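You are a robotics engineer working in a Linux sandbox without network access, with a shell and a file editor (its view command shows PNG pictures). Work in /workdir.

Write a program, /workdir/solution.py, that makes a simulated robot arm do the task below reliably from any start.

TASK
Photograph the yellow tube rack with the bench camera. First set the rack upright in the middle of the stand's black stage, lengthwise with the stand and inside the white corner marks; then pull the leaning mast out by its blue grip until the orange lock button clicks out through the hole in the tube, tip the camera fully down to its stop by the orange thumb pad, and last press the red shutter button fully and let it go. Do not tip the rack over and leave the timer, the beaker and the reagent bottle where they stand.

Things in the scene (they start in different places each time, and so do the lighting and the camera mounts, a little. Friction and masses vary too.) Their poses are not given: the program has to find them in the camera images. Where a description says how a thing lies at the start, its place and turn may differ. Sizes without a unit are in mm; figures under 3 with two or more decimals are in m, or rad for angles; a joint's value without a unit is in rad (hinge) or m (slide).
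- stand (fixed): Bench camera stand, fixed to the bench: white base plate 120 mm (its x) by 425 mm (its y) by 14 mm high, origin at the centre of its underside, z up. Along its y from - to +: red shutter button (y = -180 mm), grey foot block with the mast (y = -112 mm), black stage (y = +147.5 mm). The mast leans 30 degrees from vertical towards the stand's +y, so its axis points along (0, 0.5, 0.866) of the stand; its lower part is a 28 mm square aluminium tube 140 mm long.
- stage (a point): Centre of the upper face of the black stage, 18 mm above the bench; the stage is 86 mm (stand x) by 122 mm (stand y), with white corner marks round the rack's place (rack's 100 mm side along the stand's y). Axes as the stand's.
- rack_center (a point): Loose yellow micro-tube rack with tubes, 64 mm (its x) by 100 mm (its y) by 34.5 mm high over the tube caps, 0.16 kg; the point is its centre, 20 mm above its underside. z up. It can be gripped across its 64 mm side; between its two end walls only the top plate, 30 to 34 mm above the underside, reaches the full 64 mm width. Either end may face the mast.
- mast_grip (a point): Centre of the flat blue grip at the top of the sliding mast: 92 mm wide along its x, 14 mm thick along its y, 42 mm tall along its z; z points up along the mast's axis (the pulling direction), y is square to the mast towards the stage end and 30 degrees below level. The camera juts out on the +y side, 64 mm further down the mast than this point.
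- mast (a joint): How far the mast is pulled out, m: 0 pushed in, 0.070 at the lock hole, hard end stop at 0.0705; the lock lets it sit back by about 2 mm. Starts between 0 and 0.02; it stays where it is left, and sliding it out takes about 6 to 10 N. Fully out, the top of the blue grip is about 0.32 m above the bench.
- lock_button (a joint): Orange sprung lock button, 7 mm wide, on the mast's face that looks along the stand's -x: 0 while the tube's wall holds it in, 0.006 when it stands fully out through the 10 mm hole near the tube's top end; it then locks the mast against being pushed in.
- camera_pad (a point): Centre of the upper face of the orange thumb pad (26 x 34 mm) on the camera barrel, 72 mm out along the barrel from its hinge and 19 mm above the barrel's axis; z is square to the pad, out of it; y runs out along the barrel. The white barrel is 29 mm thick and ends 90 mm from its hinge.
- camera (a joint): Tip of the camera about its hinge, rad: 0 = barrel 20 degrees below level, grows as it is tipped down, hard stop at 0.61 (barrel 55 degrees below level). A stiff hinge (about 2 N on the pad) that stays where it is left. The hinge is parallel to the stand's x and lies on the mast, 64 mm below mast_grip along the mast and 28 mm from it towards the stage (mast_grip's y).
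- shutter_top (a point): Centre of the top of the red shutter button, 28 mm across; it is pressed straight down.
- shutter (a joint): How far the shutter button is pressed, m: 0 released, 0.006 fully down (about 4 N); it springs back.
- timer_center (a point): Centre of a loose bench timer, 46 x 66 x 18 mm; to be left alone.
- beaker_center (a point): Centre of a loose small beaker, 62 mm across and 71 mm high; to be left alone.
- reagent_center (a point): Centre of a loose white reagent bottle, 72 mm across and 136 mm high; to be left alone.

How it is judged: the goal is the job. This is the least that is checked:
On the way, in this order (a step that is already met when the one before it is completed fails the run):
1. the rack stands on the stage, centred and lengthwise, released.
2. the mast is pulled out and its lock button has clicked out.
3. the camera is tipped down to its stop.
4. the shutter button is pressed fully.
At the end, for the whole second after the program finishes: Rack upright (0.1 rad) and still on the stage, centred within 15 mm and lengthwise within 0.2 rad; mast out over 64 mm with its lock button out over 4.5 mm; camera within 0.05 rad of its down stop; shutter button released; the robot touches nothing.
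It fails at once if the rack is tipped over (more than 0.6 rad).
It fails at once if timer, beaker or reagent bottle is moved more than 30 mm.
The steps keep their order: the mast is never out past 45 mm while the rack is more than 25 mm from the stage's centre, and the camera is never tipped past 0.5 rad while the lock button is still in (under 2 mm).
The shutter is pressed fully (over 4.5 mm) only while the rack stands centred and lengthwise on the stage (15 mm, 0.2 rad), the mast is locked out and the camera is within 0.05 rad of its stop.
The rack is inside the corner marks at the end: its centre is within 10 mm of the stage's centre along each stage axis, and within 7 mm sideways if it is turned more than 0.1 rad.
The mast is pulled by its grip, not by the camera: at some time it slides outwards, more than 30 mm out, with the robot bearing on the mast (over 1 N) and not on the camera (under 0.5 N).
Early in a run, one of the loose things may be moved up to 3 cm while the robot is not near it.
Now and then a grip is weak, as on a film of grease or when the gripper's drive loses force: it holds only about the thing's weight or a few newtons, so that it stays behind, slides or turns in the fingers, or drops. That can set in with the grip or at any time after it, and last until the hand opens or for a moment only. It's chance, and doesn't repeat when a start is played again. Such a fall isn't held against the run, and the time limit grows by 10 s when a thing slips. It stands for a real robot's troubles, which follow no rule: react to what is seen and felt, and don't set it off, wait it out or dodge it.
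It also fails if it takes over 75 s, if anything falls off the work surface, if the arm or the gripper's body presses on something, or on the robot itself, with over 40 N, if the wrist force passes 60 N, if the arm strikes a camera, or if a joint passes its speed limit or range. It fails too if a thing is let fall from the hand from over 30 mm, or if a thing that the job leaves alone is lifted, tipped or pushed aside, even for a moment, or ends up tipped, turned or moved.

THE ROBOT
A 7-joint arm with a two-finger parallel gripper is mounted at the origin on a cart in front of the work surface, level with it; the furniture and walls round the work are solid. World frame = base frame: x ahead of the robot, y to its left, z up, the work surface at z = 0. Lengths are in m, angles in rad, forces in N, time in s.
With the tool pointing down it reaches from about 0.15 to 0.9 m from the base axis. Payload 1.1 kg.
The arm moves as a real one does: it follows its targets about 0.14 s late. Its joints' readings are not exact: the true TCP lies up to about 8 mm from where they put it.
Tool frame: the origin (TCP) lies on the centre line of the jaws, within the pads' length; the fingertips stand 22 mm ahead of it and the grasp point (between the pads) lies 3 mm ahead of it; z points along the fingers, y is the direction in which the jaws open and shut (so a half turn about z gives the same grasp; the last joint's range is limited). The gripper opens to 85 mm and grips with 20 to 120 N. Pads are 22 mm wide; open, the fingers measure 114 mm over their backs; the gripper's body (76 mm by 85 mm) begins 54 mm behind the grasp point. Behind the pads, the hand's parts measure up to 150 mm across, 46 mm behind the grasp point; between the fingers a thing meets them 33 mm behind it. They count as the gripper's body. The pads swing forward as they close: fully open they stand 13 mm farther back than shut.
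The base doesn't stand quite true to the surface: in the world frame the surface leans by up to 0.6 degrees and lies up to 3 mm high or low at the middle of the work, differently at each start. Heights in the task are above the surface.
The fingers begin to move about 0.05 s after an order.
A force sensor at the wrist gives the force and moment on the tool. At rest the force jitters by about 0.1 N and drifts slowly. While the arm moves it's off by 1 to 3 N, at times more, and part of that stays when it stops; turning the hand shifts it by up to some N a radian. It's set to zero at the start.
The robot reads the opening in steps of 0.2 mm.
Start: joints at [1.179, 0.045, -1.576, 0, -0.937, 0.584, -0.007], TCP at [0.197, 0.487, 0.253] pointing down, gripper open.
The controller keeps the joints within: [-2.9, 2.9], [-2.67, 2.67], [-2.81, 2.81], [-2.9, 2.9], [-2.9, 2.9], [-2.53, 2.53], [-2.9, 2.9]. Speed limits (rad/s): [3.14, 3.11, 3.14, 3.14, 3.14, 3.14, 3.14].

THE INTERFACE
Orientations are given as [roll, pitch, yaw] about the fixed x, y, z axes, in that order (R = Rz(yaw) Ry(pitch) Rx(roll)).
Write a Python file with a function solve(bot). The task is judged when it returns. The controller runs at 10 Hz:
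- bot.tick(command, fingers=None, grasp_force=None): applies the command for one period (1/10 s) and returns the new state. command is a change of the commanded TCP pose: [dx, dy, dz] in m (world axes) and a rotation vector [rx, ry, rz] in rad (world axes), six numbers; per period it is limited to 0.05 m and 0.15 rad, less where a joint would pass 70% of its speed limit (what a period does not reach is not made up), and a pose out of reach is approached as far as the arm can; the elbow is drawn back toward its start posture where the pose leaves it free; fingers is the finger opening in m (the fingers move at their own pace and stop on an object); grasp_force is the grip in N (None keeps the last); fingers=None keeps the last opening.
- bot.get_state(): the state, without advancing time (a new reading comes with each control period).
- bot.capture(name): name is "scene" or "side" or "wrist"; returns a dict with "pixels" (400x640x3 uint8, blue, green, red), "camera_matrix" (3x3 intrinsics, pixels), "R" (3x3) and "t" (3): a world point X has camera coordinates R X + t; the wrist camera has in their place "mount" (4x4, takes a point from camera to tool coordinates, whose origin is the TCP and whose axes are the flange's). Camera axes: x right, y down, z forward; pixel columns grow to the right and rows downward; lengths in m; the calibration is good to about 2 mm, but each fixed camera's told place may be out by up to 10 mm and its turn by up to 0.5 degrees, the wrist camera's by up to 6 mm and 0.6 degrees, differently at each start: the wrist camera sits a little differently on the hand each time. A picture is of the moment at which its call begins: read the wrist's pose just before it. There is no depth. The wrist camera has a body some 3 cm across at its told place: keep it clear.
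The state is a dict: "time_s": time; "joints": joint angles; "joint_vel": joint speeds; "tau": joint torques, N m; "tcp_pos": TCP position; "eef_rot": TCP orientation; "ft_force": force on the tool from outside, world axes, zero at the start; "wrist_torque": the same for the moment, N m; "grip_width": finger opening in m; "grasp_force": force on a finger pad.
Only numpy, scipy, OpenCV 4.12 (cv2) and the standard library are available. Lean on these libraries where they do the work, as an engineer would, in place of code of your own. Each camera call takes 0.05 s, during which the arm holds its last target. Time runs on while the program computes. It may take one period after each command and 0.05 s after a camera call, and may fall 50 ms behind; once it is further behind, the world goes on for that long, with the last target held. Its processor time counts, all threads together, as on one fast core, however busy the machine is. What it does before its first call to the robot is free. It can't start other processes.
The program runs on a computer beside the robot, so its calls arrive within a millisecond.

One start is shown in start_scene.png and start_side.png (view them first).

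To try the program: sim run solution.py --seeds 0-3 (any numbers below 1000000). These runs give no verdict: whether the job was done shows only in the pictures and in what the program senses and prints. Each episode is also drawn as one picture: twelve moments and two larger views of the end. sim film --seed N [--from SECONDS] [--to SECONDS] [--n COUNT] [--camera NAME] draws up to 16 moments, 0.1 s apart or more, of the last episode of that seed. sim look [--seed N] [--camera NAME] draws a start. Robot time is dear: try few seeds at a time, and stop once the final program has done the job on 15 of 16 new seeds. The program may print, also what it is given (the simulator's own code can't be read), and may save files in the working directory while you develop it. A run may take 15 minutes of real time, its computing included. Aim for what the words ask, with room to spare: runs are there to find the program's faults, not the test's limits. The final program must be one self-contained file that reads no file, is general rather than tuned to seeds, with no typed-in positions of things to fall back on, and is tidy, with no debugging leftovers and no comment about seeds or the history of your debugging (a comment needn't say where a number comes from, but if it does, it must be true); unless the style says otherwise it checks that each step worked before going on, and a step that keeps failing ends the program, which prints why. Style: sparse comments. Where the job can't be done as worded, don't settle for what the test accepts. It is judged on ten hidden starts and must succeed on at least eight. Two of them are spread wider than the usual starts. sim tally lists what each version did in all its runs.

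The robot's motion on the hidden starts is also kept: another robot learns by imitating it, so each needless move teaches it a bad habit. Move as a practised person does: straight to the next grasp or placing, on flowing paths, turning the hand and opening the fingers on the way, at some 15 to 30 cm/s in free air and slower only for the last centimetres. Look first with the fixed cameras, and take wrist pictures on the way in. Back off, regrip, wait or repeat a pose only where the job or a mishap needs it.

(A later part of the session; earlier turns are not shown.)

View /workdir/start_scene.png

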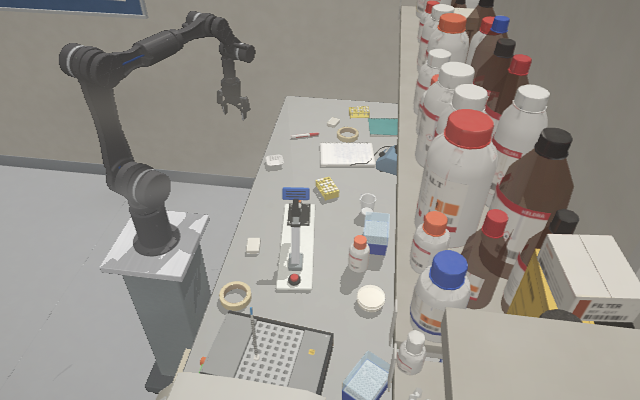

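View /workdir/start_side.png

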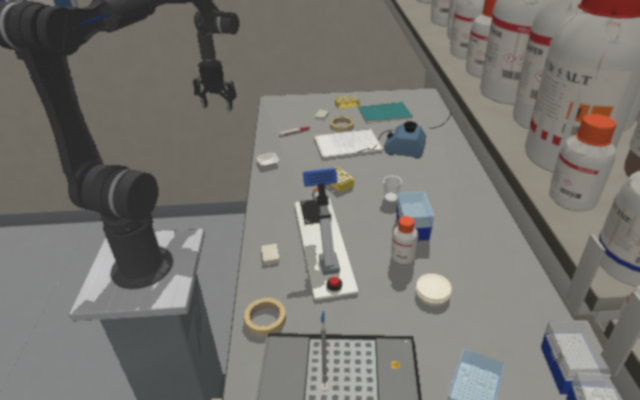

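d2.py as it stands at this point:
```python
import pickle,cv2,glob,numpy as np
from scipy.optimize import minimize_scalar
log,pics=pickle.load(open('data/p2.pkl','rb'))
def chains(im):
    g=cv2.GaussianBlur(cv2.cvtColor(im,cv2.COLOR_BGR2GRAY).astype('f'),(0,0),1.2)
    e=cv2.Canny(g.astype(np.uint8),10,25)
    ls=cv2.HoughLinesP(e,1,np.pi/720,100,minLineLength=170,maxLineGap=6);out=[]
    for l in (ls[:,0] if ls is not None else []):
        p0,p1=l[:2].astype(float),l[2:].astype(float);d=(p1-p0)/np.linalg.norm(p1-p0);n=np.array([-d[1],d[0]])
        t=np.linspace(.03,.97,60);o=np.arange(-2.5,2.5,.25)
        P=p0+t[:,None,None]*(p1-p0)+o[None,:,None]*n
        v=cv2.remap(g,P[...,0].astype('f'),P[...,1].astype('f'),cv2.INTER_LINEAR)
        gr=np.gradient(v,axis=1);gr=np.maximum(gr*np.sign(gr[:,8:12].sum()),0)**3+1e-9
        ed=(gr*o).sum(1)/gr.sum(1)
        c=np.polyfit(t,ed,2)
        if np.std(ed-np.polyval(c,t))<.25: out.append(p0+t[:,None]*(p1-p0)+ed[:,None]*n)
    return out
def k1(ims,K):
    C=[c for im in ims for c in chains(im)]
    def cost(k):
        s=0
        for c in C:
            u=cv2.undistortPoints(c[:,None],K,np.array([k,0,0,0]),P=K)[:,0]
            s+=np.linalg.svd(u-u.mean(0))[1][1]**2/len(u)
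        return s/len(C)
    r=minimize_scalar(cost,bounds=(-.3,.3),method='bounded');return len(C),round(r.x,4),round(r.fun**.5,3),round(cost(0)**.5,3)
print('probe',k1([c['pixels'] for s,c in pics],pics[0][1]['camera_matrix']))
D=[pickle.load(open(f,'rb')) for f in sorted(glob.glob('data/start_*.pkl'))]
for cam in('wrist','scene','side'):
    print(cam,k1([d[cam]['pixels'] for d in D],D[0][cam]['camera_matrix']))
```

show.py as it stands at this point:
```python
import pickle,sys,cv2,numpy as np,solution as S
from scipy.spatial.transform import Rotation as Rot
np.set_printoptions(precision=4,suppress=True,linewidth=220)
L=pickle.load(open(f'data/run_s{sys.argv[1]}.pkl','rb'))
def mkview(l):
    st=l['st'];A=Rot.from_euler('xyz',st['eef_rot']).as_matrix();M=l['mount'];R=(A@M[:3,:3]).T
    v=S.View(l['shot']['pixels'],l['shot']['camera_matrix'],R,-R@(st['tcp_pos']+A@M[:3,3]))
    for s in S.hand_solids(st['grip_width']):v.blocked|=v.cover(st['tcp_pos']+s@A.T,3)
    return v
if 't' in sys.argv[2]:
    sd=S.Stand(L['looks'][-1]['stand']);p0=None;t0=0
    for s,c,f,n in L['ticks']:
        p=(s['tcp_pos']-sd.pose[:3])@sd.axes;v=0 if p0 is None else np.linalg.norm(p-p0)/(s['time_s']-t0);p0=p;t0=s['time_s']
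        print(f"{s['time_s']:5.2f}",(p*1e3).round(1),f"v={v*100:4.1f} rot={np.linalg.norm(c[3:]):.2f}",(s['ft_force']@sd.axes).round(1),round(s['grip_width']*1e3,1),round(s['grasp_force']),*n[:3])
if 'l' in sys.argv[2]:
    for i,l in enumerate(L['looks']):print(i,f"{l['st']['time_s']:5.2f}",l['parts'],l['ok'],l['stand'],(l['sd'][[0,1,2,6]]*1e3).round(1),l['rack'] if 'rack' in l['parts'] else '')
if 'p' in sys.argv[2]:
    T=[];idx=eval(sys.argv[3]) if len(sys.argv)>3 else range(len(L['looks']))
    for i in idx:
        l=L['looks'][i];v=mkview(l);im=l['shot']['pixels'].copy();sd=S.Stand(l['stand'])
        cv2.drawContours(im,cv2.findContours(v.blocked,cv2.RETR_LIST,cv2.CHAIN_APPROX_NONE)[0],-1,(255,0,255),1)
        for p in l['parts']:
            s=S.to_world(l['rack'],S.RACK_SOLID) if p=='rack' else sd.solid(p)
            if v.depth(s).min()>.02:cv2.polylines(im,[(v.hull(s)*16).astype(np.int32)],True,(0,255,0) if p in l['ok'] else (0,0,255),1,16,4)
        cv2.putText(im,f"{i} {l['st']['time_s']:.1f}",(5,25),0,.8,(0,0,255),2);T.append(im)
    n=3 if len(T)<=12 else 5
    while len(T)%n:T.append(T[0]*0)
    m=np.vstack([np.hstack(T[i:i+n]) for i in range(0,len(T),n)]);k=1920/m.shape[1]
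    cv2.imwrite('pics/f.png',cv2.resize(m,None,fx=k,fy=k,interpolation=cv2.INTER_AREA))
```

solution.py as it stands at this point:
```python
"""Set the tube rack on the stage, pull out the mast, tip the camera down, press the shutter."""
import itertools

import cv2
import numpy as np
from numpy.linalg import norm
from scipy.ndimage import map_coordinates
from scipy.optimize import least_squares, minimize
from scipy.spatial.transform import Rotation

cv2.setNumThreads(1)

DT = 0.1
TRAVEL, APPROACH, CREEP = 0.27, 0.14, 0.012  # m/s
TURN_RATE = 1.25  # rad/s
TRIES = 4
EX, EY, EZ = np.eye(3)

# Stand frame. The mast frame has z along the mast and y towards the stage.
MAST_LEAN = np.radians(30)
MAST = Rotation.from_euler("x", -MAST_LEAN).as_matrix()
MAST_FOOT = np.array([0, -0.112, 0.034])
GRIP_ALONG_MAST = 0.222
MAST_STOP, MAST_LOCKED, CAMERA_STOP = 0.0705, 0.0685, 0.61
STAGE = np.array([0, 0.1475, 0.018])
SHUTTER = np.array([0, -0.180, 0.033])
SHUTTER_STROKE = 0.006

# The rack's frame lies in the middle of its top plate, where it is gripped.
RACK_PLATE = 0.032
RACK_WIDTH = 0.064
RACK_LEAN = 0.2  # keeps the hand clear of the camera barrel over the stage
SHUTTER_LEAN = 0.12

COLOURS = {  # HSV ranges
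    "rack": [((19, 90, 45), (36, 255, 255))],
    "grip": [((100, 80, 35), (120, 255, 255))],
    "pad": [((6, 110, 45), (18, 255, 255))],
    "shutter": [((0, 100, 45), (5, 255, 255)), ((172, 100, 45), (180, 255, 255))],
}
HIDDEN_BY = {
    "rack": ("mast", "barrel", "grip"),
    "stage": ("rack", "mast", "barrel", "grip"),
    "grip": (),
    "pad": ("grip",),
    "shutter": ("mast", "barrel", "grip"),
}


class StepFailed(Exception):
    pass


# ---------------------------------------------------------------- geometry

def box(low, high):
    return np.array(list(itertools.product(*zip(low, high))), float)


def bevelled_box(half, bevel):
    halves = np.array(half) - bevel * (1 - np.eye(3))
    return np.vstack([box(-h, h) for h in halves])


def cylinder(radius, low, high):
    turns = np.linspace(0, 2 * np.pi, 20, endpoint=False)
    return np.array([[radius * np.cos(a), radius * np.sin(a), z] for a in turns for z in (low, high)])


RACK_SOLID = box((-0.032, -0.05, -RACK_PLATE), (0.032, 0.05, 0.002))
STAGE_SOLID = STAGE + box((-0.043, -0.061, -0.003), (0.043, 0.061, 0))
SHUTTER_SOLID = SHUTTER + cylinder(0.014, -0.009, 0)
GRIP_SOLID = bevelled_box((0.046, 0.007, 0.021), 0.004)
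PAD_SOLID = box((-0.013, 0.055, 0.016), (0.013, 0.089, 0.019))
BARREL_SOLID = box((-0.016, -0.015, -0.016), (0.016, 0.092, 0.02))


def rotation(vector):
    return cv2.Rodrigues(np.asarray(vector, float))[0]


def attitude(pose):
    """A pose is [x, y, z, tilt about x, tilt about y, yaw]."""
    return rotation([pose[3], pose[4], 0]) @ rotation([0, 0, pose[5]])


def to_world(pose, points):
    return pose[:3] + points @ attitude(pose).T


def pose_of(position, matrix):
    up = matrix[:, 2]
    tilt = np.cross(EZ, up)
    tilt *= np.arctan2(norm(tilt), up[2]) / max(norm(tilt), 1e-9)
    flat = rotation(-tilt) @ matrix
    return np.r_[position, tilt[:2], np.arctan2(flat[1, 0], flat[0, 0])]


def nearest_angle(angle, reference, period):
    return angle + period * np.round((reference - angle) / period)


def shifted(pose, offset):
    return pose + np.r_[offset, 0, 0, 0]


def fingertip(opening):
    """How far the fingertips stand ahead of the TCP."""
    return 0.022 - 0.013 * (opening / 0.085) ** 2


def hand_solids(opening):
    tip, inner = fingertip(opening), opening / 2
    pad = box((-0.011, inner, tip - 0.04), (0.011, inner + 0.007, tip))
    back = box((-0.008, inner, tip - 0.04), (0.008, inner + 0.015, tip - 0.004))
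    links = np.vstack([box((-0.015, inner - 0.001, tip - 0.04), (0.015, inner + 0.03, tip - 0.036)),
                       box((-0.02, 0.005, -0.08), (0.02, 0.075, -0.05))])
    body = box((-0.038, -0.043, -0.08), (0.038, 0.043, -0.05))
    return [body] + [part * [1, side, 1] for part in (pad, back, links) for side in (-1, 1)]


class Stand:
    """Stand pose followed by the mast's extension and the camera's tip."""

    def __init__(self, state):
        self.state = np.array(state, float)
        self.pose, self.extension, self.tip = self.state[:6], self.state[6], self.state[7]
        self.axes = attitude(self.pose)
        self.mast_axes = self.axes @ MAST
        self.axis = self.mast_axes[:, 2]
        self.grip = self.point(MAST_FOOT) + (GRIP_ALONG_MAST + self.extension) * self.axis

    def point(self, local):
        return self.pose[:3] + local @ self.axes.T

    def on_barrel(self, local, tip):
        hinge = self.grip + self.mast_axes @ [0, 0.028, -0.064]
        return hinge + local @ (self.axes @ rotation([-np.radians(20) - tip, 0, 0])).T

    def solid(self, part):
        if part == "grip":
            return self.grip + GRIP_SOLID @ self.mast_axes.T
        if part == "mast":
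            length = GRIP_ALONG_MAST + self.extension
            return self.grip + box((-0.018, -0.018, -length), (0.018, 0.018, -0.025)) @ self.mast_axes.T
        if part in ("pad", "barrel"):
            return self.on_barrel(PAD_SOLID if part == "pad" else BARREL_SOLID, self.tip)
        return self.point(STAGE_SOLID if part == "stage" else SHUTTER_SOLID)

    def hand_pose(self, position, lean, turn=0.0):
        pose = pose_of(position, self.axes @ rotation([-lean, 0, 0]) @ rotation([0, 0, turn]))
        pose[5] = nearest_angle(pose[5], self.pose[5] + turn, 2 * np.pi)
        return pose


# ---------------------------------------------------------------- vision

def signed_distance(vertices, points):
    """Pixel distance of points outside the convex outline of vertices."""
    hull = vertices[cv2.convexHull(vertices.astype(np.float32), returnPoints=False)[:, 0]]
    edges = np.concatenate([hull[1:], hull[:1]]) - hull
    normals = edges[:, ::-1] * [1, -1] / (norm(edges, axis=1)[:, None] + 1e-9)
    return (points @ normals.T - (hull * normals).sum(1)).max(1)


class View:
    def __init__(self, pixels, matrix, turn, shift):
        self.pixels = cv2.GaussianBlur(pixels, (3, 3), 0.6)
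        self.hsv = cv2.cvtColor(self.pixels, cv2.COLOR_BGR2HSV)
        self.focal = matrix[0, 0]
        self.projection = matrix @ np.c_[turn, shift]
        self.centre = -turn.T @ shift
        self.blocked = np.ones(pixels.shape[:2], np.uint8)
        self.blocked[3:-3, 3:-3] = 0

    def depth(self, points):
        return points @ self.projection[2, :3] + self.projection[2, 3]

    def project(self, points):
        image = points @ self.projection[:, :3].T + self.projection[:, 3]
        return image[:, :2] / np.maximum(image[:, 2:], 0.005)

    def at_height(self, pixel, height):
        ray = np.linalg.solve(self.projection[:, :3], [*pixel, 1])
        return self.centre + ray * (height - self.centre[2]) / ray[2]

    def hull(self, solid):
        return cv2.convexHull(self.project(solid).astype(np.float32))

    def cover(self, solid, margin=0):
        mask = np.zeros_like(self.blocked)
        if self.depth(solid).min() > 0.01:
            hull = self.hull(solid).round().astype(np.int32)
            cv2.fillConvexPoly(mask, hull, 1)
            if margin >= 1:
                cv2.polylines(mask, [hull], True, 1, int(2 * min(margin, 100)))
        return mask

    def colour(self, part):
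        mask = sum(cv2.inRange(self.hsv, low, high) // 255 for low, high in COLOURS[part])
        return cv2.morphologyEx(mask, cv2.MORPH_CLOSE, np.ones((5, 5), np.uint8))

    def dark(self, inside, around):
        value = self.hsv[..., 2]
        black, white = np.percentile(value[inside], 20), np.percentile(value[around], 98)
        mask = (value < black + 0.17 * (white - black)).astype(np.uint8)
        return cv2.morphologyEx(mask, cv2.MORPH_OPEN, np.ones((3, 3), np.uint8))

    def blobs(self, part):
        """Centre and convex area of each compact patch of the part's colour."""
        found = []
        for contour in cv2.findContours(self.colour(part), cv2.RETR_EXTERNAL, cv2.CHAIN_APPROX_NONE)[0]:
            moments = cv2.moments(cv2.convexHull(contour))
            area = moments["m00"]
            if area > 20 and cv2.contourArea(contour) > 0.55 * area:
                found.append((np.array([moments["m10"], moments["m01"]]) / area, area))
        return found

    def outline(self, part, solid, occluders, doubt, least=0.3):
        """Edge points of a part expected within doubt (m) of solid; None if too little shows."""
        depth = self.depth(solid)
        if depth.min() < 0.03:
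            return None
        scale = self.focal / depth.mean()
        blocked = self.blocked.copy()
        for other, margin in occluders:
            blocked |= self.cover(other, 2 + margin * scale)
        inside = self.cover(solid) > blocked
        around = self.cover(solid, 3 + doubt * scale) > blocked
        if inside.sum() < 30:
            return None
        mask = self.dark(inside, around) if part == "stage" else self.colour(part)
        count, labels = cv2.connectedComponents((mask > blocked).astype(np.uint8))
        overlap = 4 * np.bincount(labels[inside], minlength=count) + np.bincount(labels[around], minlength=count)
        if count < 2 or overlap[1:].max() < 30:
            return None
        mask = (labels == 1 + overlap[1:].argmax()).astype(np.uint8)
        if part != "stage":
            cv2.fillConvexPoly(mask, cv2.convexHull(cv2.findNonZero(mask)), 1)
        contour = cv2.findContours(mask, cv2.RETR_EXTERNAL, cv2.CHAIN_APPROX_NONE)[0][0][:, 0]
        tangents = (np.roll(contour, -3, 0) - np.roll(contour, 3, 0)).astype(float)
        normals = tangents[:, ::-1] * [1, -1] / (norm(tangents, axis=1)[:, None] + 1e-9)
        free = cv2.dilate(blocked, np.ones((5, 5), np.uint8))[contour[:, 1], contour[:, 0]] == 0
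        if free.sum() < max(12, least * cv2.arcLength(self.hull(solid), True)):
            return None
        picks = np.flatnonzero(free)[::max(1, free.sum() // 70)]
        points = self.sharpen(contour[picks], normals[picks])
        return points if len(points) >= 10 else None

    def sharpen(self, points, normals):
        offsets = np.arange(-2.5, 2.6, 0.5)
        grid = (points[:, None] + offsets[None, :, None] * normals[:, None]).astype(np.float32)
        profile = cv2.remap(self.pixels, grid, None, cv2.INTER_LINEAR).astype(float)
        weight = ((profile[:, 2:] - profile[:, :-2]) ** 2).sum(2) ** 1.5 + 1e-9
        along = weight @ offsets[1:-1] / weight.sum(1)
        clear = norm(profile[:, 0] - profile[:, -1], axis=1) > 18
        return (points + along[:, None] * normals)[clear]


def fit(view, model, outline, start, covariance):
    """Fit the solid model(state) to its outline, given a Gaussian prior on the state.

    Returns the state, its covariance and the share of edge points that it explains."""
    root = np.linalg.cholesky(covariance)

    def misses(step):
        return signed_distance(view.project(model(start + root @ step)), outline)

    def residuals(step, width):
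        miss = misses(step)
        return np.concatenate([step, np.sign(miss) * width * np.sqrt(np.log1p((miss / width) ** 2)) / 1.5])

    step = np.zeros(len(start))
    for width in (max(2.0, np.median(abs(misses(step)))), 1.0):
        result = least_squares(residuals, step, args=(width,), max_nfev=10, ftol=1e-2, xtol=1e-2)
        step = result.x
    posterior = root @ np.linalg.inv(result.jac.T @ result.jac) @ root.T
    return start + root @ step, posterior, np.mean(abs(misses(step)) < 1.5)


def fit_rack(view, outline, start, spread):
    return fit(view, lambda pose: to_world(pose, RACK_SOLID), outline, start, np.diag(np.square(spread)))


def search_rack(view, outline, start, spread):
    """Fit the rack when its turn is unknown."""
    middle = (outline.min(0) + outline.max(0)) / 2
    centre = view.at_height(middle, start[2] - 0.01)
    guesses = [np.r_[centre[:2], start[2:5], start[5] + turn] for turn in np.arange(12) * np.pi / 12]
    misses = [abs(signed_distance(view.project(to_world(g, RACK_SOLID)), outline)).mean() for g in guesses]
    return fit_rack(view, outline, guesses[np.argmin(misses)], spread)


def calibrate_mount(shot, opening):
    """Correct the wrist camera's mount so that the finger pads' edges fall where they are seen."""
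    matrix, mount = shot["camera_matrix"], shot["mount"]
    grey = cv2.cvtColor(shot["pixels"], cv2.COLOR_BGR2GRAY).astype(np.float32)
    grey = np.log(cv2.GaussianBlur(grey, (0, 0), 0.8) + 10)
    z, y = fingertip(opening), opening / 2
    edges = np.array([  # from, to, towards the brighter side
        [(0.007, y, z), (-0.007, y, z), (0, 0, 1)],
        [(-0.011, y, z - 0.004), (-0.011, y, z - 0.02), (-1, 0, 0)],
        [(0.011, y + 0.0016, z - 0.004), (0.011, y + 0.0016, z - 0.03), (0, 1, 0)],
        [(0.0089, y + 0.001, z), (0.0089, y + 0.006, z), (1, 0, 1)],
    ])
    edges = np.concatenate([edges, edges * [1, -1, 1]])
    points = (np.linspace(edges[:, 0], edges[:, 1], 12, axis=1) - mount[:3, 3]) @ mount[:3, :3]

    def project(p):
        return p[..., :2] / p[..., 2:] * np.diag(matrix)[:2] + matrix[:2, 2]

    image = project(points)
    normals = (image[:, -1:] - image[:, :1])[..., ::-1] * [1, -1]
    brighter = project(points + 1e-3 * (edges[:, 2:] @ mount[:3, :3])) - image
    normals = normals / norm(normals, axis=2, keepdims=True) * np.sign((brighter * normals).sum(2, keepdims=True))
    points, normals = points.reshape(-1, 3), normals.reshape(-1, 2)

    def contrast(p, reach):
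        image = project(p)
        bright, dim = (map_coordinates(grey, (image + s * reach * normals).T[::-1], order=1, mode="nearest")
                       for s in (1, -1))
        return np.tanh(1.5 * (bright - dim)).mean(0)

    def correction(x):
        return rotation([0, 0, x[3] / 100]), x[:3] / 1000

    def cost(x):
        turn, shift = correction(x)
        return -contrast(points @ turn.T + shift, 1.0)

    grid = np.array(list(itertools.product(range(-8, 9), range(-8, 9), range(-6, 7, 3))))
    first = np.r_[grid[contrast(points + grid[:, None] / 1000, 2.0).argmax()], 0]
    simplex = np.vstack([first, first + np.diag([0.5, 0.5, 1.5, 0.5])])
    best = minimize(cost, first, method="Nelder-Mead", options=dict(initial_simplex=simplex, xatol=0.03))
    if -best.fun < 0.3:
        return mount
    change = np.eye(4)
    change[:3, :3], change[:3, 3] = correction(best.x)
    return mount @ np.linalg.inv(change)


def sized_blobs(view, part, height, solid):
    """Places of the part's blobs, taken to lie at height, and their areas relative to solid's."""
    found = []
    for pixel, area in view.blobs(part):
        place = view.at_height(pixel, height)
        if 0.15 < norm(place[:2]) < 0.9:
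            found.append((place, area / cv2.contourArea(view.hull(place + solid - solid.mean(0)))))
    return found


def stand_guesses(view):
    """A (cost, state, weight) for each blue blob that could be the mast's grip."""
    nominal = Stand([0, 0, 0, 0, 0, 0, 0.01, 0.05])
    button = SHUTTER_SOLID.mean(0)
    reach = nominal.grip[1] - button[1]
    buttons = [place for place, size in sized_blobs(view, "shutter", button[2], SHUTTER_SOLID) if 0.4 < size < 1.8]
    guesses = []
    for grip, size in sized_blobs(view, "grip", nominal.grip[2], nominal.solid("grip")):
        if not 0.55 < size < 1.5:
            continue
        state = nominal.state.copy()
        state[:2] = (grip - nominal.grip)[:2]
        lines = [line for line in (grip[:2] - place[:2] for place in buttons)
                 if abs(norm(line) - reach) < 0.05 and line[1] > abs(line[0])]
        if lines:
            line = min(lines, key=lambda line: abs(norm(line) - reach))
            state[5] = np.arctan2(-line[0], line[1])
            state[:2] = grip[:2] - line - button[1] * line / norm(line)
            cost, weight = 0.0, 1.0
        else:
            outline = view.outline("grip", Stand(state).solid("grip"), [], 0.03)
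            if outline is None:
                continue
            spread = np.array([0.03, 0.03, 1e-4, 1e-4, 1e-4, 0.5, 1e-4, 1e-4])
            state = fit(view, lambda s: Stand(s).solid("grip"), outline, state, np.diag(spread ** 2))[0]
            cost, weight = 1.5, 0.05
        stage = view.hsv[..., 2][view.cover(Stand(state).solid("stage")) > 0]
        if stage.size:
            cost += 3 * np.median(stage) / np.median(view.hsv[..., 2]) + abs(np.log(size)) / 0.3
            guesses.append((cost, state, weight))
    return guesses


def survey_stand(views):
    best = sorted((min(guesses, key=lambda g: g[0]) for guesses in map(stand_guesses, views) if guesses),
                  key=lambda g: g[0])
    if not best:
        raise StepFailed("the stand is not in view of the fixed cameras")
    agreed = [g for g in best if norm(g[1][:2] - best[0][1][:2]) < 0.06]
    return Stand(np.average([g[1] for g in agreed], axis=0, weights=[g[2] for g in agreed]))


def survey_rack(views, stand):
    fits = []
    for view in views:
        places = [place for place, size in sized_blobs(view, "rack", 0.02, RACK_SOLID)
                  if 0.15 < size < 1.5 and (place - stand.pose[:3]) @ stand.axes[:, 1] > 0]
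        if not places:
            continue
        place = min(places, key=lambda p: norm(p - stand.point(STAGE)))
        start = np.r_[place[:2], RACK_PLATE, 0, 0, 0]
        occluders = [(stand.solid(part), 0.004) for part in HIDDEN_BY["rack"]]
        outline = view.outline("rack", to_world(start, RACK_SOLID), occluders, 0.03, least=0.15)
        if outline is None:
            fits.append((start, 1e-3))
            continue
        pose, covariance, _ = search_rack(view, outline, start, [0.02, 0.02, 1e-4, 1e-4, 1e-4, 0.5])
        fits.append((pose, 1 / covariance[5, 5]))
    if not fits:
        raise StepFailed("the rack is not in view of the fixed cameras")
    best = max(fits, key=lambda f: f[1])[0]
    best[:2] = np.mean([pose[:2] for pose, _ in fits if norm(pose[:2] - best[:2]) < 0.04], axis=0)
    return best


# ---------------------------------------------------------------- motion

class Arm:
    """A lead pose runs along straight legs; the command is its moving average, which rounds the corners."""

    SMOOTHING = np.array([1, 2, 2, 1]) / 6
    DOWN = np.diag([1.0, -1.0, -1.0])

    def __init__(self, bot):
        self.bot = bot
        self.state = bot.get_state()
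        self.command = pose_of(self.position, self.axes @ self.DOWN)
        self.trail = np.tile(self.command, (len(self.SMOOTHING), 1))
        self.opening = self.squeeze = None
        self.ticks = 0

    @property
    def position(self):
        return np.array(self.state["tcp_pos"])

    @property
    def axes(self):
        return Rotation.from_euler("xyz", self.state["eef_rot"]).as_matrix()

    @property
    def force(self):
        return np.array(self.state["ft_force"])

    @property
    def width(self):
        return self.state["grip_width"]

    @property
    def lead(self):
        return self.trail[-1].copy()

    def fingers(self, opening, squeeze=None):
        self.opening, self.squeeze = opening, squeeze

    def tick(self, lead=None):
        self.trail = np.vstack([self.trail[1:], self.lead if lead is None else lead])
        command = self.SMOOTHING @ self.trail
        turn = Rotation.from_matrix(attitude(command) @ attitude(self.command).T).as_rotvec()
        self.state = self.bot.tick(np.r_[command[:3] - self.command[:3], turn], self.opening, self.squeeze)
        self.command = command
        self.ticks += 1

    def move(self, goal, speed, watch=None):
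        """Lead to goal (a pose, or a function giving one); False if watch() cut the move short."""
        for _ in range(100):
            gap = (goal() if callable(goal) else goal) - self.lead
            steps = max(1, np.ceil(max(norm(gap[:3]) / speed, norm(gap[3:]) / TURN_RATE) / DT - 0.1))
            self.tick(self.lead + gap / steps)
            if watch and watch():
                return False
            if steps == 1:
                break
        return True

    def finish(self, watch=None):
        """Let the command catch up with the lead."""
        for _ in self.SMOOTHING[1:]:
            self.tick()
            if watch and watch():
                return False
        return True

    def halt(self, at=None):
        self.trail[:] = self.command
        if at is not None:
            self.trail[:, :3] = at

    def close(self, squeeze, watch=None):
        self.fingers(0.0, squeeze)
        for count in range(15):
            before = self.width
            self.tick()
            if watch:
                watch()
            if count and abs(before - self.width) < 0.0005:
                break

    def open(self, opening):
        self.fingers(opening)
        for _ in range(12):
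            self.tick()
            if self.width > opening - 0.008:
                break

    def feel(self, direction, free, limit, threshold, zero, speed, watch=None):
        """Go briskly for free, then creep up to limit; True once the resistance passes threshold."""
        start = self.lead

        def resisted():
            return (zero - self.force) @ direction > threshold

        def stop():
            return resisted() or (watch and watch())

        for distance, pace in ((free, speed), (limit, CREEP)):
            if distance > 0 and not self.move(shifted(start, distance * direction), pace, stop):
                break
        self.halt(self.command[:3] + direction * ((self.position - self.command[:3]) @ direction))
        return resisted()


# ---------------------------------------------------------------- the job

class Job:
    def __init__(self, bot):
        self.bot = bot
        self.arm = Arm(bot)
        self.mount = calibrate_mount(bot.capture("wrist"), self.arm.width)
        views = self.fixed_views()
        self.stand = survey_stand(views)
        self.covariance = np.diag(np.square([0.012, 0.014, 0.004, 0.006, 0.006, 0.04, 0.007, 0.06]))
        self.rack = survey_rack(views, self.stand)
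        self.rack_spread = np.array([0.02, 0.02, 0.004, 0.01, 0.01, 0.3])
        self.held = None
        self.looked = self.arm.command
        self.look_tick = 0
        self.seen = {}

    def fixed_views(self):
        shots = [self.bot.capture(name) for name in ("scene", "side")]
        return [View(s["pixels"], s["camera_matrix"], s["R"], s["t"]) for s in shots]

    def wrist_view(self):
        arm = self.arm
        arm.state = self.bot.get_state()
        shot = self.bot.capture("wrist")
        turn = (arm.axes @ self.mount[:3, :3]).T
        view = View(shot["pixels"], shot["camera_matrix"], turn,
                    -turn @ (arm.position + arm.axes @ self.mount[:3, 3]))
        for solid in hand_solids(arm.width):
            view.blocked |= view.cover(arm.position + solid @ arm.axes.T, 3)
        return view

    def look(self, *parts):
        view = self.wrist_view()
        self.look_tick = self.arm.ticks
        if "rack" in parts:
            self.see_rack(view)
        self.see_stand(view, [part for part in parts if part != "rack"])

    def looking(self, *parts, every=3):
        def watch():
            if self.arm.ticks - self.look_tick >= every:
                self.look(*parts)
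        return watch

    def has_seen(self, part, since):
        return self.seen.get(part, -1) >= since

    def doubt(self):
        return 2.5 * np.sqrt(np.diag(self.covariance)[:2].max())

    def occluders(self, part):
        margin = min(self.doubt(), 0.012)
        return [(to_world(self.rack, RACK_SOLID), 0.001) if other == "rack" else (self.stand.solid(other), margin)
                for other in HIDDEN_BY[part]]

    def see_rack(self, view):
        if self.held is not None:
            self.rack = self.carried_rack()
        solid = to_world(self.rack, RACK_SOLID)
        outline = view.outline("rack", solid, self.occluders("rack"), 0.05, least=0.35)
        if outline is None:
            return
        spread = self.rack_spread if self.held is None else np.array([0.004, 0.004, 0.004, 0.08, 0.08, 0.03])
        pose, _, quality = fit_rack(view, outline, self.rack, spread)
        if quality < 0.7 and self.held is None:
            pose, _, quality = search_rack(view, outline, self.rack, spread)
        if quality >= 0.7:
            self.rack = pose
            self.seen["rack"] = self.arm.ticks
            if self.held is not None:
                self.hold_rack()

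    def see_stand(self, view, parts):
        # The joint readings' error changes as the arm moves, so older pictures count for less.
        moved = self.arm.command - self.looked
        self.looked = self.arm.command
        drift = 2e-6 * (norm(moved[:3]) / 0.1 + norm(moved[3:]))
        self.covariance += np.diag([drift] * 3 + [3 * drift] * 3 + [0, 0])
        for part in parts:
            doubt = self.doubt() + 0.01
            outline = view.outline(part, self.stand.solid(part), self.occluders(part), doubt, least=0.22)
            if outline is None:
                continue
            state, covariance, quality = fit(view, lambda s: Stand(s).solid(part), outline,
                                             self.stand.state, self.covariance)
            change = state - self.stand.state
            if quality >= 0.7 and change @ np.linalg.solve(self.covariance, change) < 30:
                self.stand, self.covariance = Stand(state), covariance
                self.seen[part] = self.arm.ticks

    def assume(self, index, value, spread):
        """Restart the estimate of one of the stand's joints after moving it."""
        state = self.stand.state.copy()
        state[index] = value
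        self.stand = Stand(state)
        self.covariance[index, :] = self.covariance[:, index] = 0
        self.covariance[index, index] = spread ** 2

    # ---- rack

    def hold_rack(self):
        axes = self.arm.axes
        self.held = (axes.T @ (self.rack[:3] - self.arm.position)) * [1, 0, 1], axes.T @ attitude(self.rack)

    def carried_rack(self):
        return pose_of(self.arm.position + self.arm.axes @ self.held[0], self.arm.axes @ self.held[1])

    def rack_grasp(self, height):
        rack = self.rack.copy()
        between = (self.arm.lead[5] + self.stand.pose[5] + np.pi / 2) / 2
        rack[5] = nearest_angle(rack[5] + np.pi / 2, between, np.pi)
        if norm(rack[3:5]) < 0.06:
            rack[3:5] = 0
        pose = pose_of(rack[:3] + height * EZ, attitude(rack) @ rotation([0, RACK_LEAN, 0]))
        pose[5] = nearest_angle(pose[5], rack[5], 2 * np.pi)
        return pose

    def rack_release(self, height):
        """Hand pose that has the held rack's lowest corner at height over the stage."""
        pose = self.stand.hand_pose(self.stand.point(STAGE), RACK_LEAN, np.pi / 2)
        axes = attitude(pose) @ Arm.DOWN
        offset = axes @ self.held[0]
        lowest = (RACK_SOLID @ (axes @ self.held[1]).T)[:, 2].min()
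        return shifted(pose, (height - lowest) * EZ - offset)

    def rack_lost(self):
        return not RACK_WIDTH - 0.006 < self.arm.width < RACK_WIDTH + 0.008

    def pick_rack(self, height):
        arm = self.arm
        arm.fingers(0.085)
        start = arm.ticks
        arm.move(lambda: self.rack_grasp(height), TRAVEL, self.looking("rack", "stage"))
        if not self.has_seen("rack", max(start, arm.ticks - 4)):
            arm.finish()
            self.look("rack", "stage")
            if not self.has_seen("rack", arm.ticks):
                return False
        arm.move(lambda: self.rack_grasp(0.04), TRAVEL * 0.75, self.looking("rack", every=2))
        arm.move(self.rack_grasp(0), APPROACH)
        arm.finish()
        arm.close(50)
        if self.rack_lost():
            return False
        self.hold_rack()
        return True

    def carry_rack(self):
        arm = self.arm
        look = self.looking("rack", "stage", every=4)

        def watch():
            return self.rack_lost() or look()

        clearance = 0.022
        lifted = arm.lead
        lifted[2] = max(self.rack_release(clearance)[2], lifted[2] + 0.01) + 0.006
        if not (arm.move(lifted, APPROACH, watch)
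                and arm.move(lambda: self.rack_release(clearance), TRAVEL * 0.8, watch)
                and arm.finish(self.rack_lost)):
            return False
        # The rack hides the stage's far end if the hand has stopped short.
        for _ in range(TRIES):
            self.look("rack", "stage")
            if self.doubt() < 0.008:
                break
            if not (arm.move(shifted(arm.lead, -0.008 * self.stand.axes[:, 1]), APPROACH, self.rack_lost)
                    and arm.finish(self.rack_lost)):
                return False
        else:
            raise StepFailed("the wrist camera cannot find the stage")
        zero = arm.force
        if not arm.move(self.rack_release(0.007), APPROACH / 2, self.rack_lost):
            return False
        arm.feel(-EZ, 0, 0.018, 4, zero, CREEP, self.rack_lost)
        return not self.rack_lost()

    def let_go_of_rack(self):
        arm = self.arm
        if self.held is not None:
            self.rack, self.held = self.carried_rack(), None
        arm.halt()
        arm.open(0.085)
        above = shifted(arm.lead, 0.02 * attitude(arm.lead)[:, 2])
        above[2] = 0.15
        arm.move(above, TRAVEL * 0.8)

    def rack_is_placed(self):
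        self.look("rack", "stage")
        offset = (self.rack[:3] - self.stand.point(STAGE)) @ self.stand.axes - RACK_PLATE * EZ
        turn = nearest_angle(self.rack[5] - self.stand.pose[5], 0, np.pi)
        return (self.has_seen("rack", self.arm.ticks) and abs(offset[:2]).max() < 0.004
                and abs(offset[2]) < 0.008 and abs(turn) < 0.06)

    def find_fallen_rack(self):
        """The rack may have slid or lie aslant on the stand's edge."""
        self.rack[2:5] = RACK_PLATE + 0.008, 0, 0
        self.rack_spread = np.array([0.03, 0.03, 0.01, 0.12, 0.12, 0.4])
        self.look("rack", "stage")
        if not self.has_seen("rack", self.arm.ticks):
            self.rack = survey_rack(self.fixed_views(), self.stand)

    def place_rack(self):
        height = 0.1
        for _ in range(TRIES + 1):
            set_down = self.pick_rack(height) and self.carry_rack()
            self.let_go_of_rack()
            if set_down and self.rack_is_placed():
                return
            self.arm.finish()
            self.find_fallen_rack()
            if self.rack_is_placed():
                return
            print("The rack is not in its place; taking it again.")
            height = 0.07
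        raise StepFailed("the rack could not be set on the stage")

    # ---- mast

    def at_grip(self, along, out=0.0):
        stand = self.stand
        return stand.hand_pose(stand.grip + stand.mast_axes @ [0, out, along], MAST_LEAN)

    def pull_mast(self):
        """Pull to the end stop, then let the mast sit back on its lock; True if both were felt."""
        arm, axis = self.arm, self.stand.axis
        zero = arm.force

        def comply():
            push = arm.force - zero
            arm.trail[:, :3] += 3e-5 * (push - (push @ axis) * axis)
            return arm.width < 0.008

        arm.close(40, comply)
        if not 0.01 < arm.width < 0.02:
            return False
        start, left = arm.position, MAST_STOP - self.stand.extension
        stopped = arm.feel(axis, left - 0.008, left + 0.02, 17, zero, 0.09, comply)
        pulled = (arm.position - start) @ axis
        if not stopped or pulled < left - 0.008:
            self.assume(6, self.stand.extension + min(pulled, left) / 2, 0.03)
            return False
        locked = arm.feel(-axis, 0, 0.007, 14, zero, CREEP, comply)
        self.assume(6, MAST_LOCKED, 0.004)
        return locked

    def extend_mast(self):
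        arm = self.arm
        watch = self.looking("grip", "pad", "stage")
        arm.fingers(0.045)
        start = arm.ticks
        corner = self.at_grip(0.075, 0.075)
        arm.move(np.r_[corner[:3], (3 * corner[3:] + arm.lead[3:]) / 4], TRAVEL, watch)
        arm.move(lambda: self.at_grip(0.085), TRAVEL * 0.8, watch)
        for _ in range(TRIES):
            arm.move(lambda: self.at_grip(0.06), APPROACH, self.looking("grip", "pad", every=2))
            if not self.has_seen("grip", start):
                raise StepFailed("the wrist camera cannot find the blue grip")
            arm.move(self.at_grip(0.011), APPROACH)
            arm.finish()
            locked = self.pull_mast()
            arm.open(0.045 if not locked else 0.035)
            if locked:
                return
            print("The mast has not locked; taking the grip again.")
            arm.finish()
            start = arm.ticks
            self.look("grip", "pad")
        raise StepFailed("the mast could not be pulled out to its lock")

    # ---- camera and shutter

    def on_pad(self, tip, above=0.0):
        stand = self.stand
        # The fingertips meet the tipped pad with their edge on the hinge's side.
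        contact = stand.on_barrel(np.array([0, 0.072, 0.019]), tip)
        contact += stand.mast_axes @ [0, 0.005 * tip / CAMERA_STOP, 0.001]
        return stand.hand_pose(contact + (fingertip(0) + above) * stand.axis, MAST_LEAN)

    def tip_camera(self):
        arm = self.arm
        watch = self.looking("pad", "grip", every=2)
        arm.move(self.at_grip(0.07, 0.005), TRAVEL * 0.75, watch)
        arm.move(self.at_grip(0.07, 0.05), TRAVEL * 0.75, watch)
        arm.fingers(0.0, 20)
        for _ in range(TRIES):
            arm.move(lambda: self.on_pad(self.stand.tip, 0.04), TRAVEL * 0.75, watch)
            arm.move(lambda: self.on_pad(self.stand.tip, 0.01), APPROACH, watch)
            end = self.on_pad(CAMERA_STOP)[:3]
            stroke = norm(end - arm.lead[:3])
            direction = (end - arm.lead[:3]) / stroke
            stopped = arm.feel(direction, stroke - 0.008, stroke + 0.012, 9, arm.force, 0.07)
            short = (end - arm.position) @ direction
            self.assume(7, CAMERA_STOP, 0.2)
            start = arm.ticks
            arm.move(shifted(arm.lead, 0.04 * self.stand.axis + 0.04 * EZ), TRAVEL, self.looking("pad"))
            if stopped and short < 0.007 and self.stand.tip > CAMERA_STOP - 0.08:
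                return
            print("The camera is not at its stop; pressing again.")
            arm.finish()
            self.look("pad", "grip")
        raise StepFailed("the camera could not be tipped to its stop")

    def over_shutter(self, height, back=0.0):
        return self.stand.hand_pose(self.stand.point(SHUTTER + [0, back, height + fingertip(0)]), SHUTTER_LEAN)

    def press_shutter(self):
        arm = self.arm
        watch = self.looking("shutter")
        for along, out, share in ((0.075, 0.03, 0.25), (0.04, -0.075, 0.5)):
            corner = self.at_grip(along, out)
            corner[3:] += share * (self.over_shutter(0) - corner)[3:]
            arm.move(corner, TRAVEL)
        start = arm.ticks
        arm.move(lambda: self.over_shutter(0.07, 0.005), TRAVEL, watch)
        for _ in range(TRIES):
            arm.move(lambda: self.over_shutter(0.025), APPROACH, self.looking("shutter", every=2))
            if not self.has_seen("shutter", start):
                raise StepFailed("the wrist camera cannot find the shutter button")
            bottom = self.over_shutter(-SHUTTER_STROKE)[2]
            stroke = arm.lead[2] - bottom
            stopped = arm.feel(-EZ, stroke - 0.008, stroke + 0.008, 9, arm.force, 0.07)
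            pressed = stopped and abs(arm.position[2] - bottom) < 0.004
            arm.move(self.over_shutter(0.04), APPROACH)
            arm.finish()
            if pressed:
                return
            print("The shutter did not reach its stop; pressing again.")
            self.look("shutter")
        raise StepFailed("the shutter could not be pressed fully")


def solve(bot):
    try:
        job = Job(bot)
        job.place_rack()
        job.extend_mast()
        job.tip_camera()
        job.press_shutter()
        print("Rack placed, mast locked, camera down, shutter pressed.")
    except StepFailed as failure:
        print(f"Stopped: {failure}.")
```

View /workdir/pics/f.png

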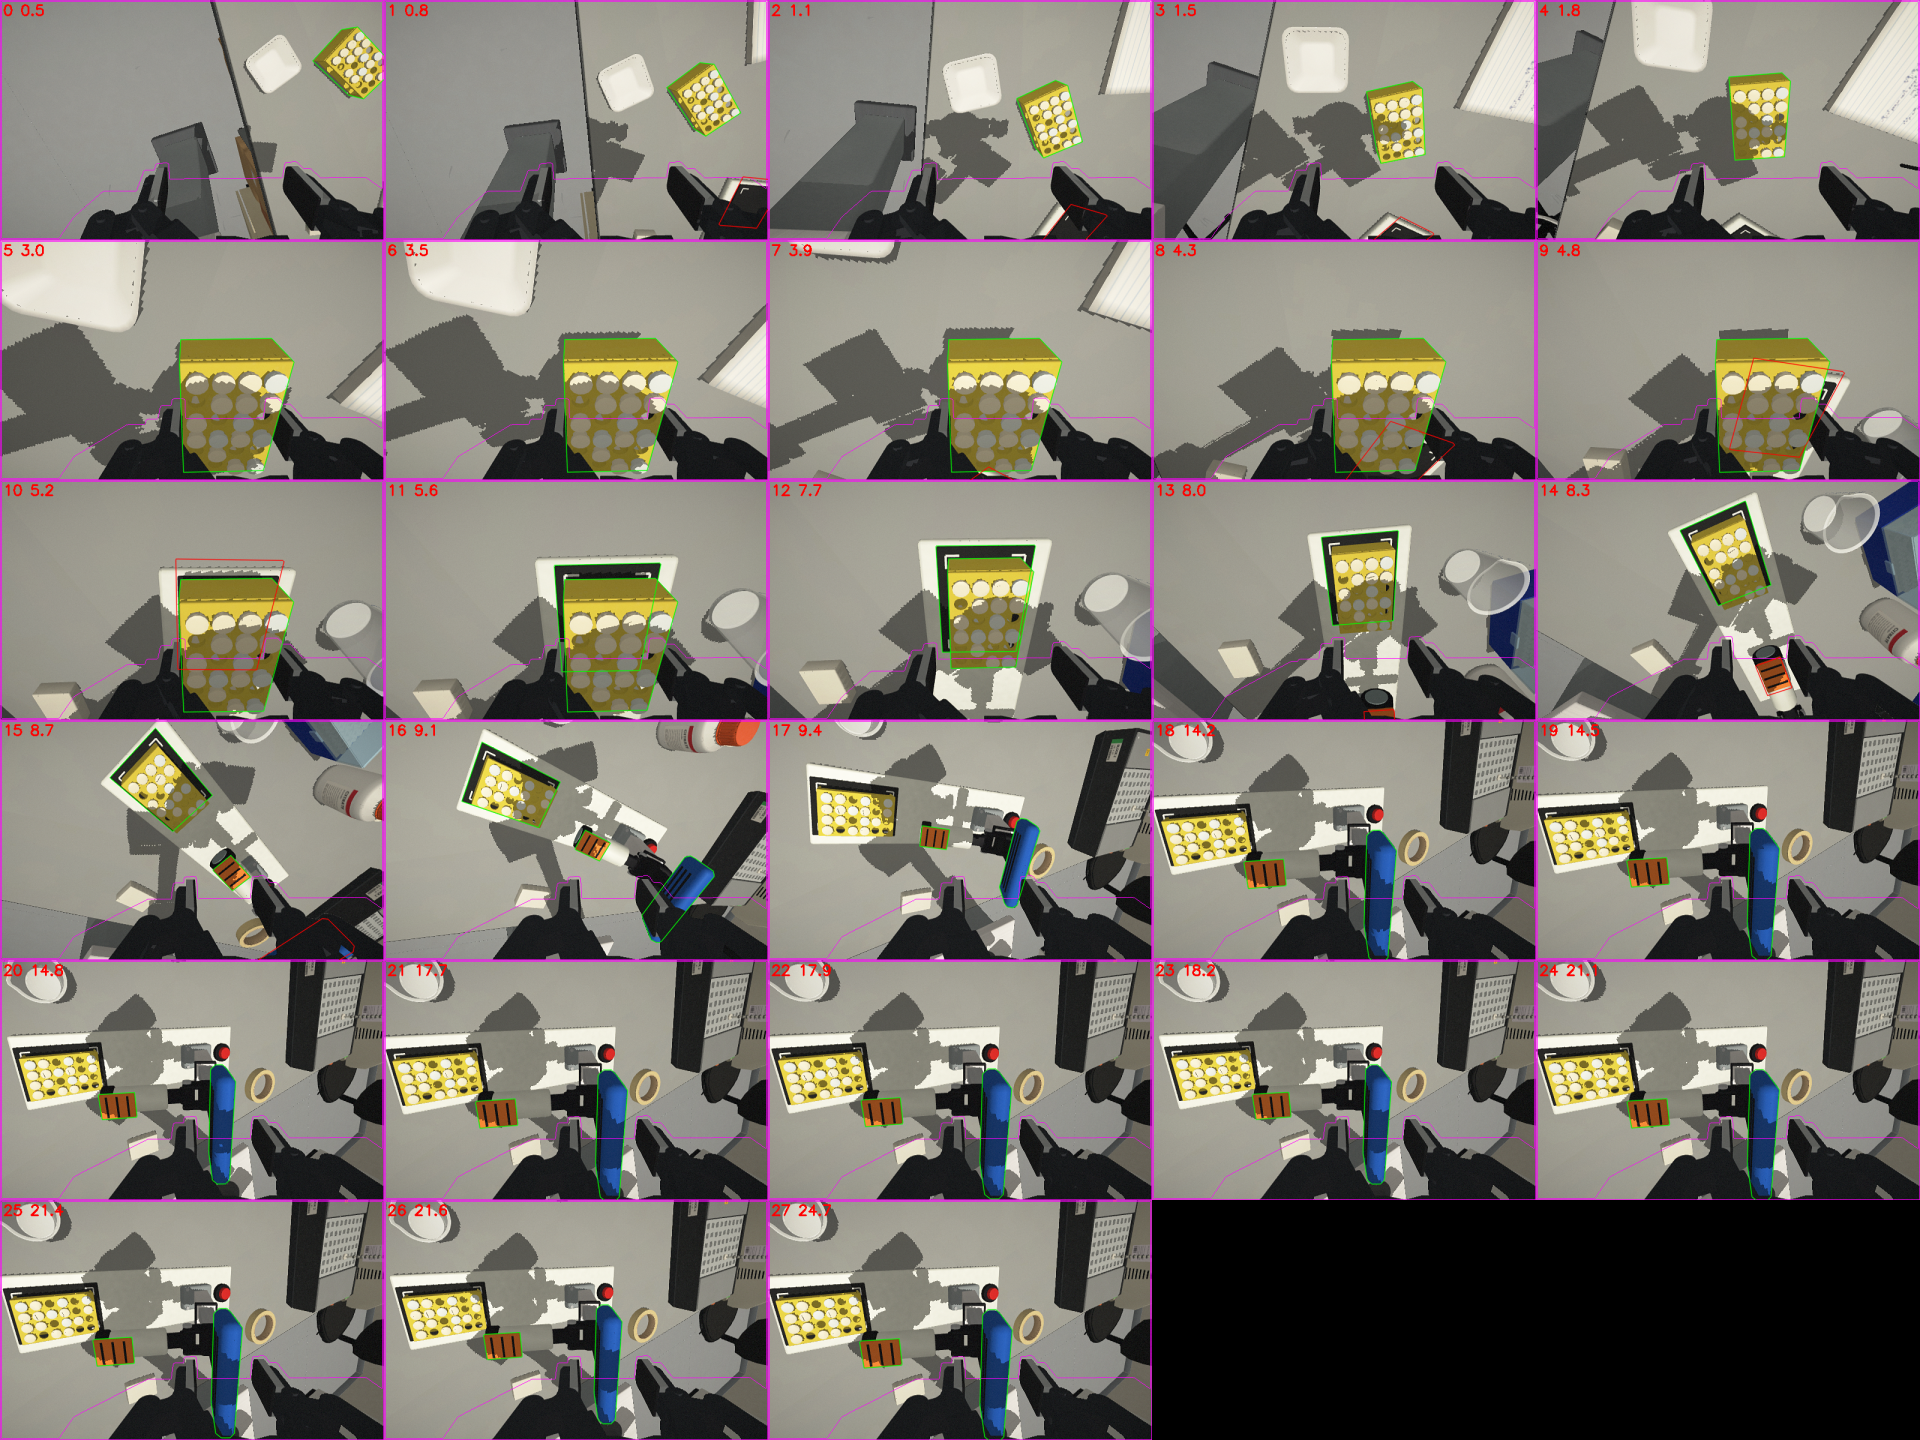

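```bash
cd /workdir; cat > ed2.py <<'E'
s=open('solution.py').read()
def rep(a,b):
    global s
    assert s.count(a)==1,(s.count(a),a); s=s.replace(a,b)
a=s.index('def hand_solids');b=s.index('class Stand')
s=s[:a]+'''def hand_solids(opening):
    tip, inner = fingertip(opening), opening / 2
    pad = box((-0.011, inner, tip - 0.038), (0.011, inner + 0.007, tip))
    back = box((-0.007, inner, tip - 0.04), (0.007, inner + 0.015, tip - 0.004))
    links = np.vstack([box((-0.014, inner, tip - 0.046), (0.014, inner + 0.016, tip - 0.037)),
                       box((-0.014, inner, tip - 0.055), (0.014, inner + 0.034, tip - 0.044)),
                       box((-0.019, 0.008, -0.075), (0.019, 0.07, -0.065))])
    body = box((-0.03, -0.043, -0.08), (0.03, 0.043, -0.067))
    return [body] + [part * [1, side, 1] for part in (pad, back, links) for side in (-1, 1)]


'''+s[b:]
rep('GRIP_ALONG_MAST = 0.222','GRIP_ALONG_MAST = 0.226')
open('solution.py','w').write(s)
E
python3 ed2.py; cat > hm.py <<'E'
import sys;sys.argv=['','0','']
exec(open('show.py').read())
log,pics=pickle.load(open('data/p2.pkl','rb'))
ls=[L['looks'][i] for i in(2,7,16,19)]+[dict(st=pics[k][0],shot=pics[k][1],mount=L['looks'][0]['mount']) for k in (17,)]
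d=pickle.load(open('data/start_s005.pkl','rb'));ls.append(dict(st=d['state'],shot=d['wrist'],mount=S.calibrate_mount(d['wrist'],.0855)))
T=[]
for l in ls:
    v=mkview(l);im=(255*(l['shot']['pixels']/255.)**.7).astype(np.uint8)
    cv2.drawContours(im,cv2.findContours(v.blocked,cv2.RETR_LIST,cv2.CHAIN_APPROX_NONE)[0],-1,(255,0,255),1);T.append(cv2.resize(im[220:],None,fx=1.5,fy=1.5))
cv2.imwrite('pics/f.png',np.vstack([np.hstack(T[i:i+2]) for i in(0,2,4)]))
E
python3 hm.py
```

View /workdir/pics/f.png

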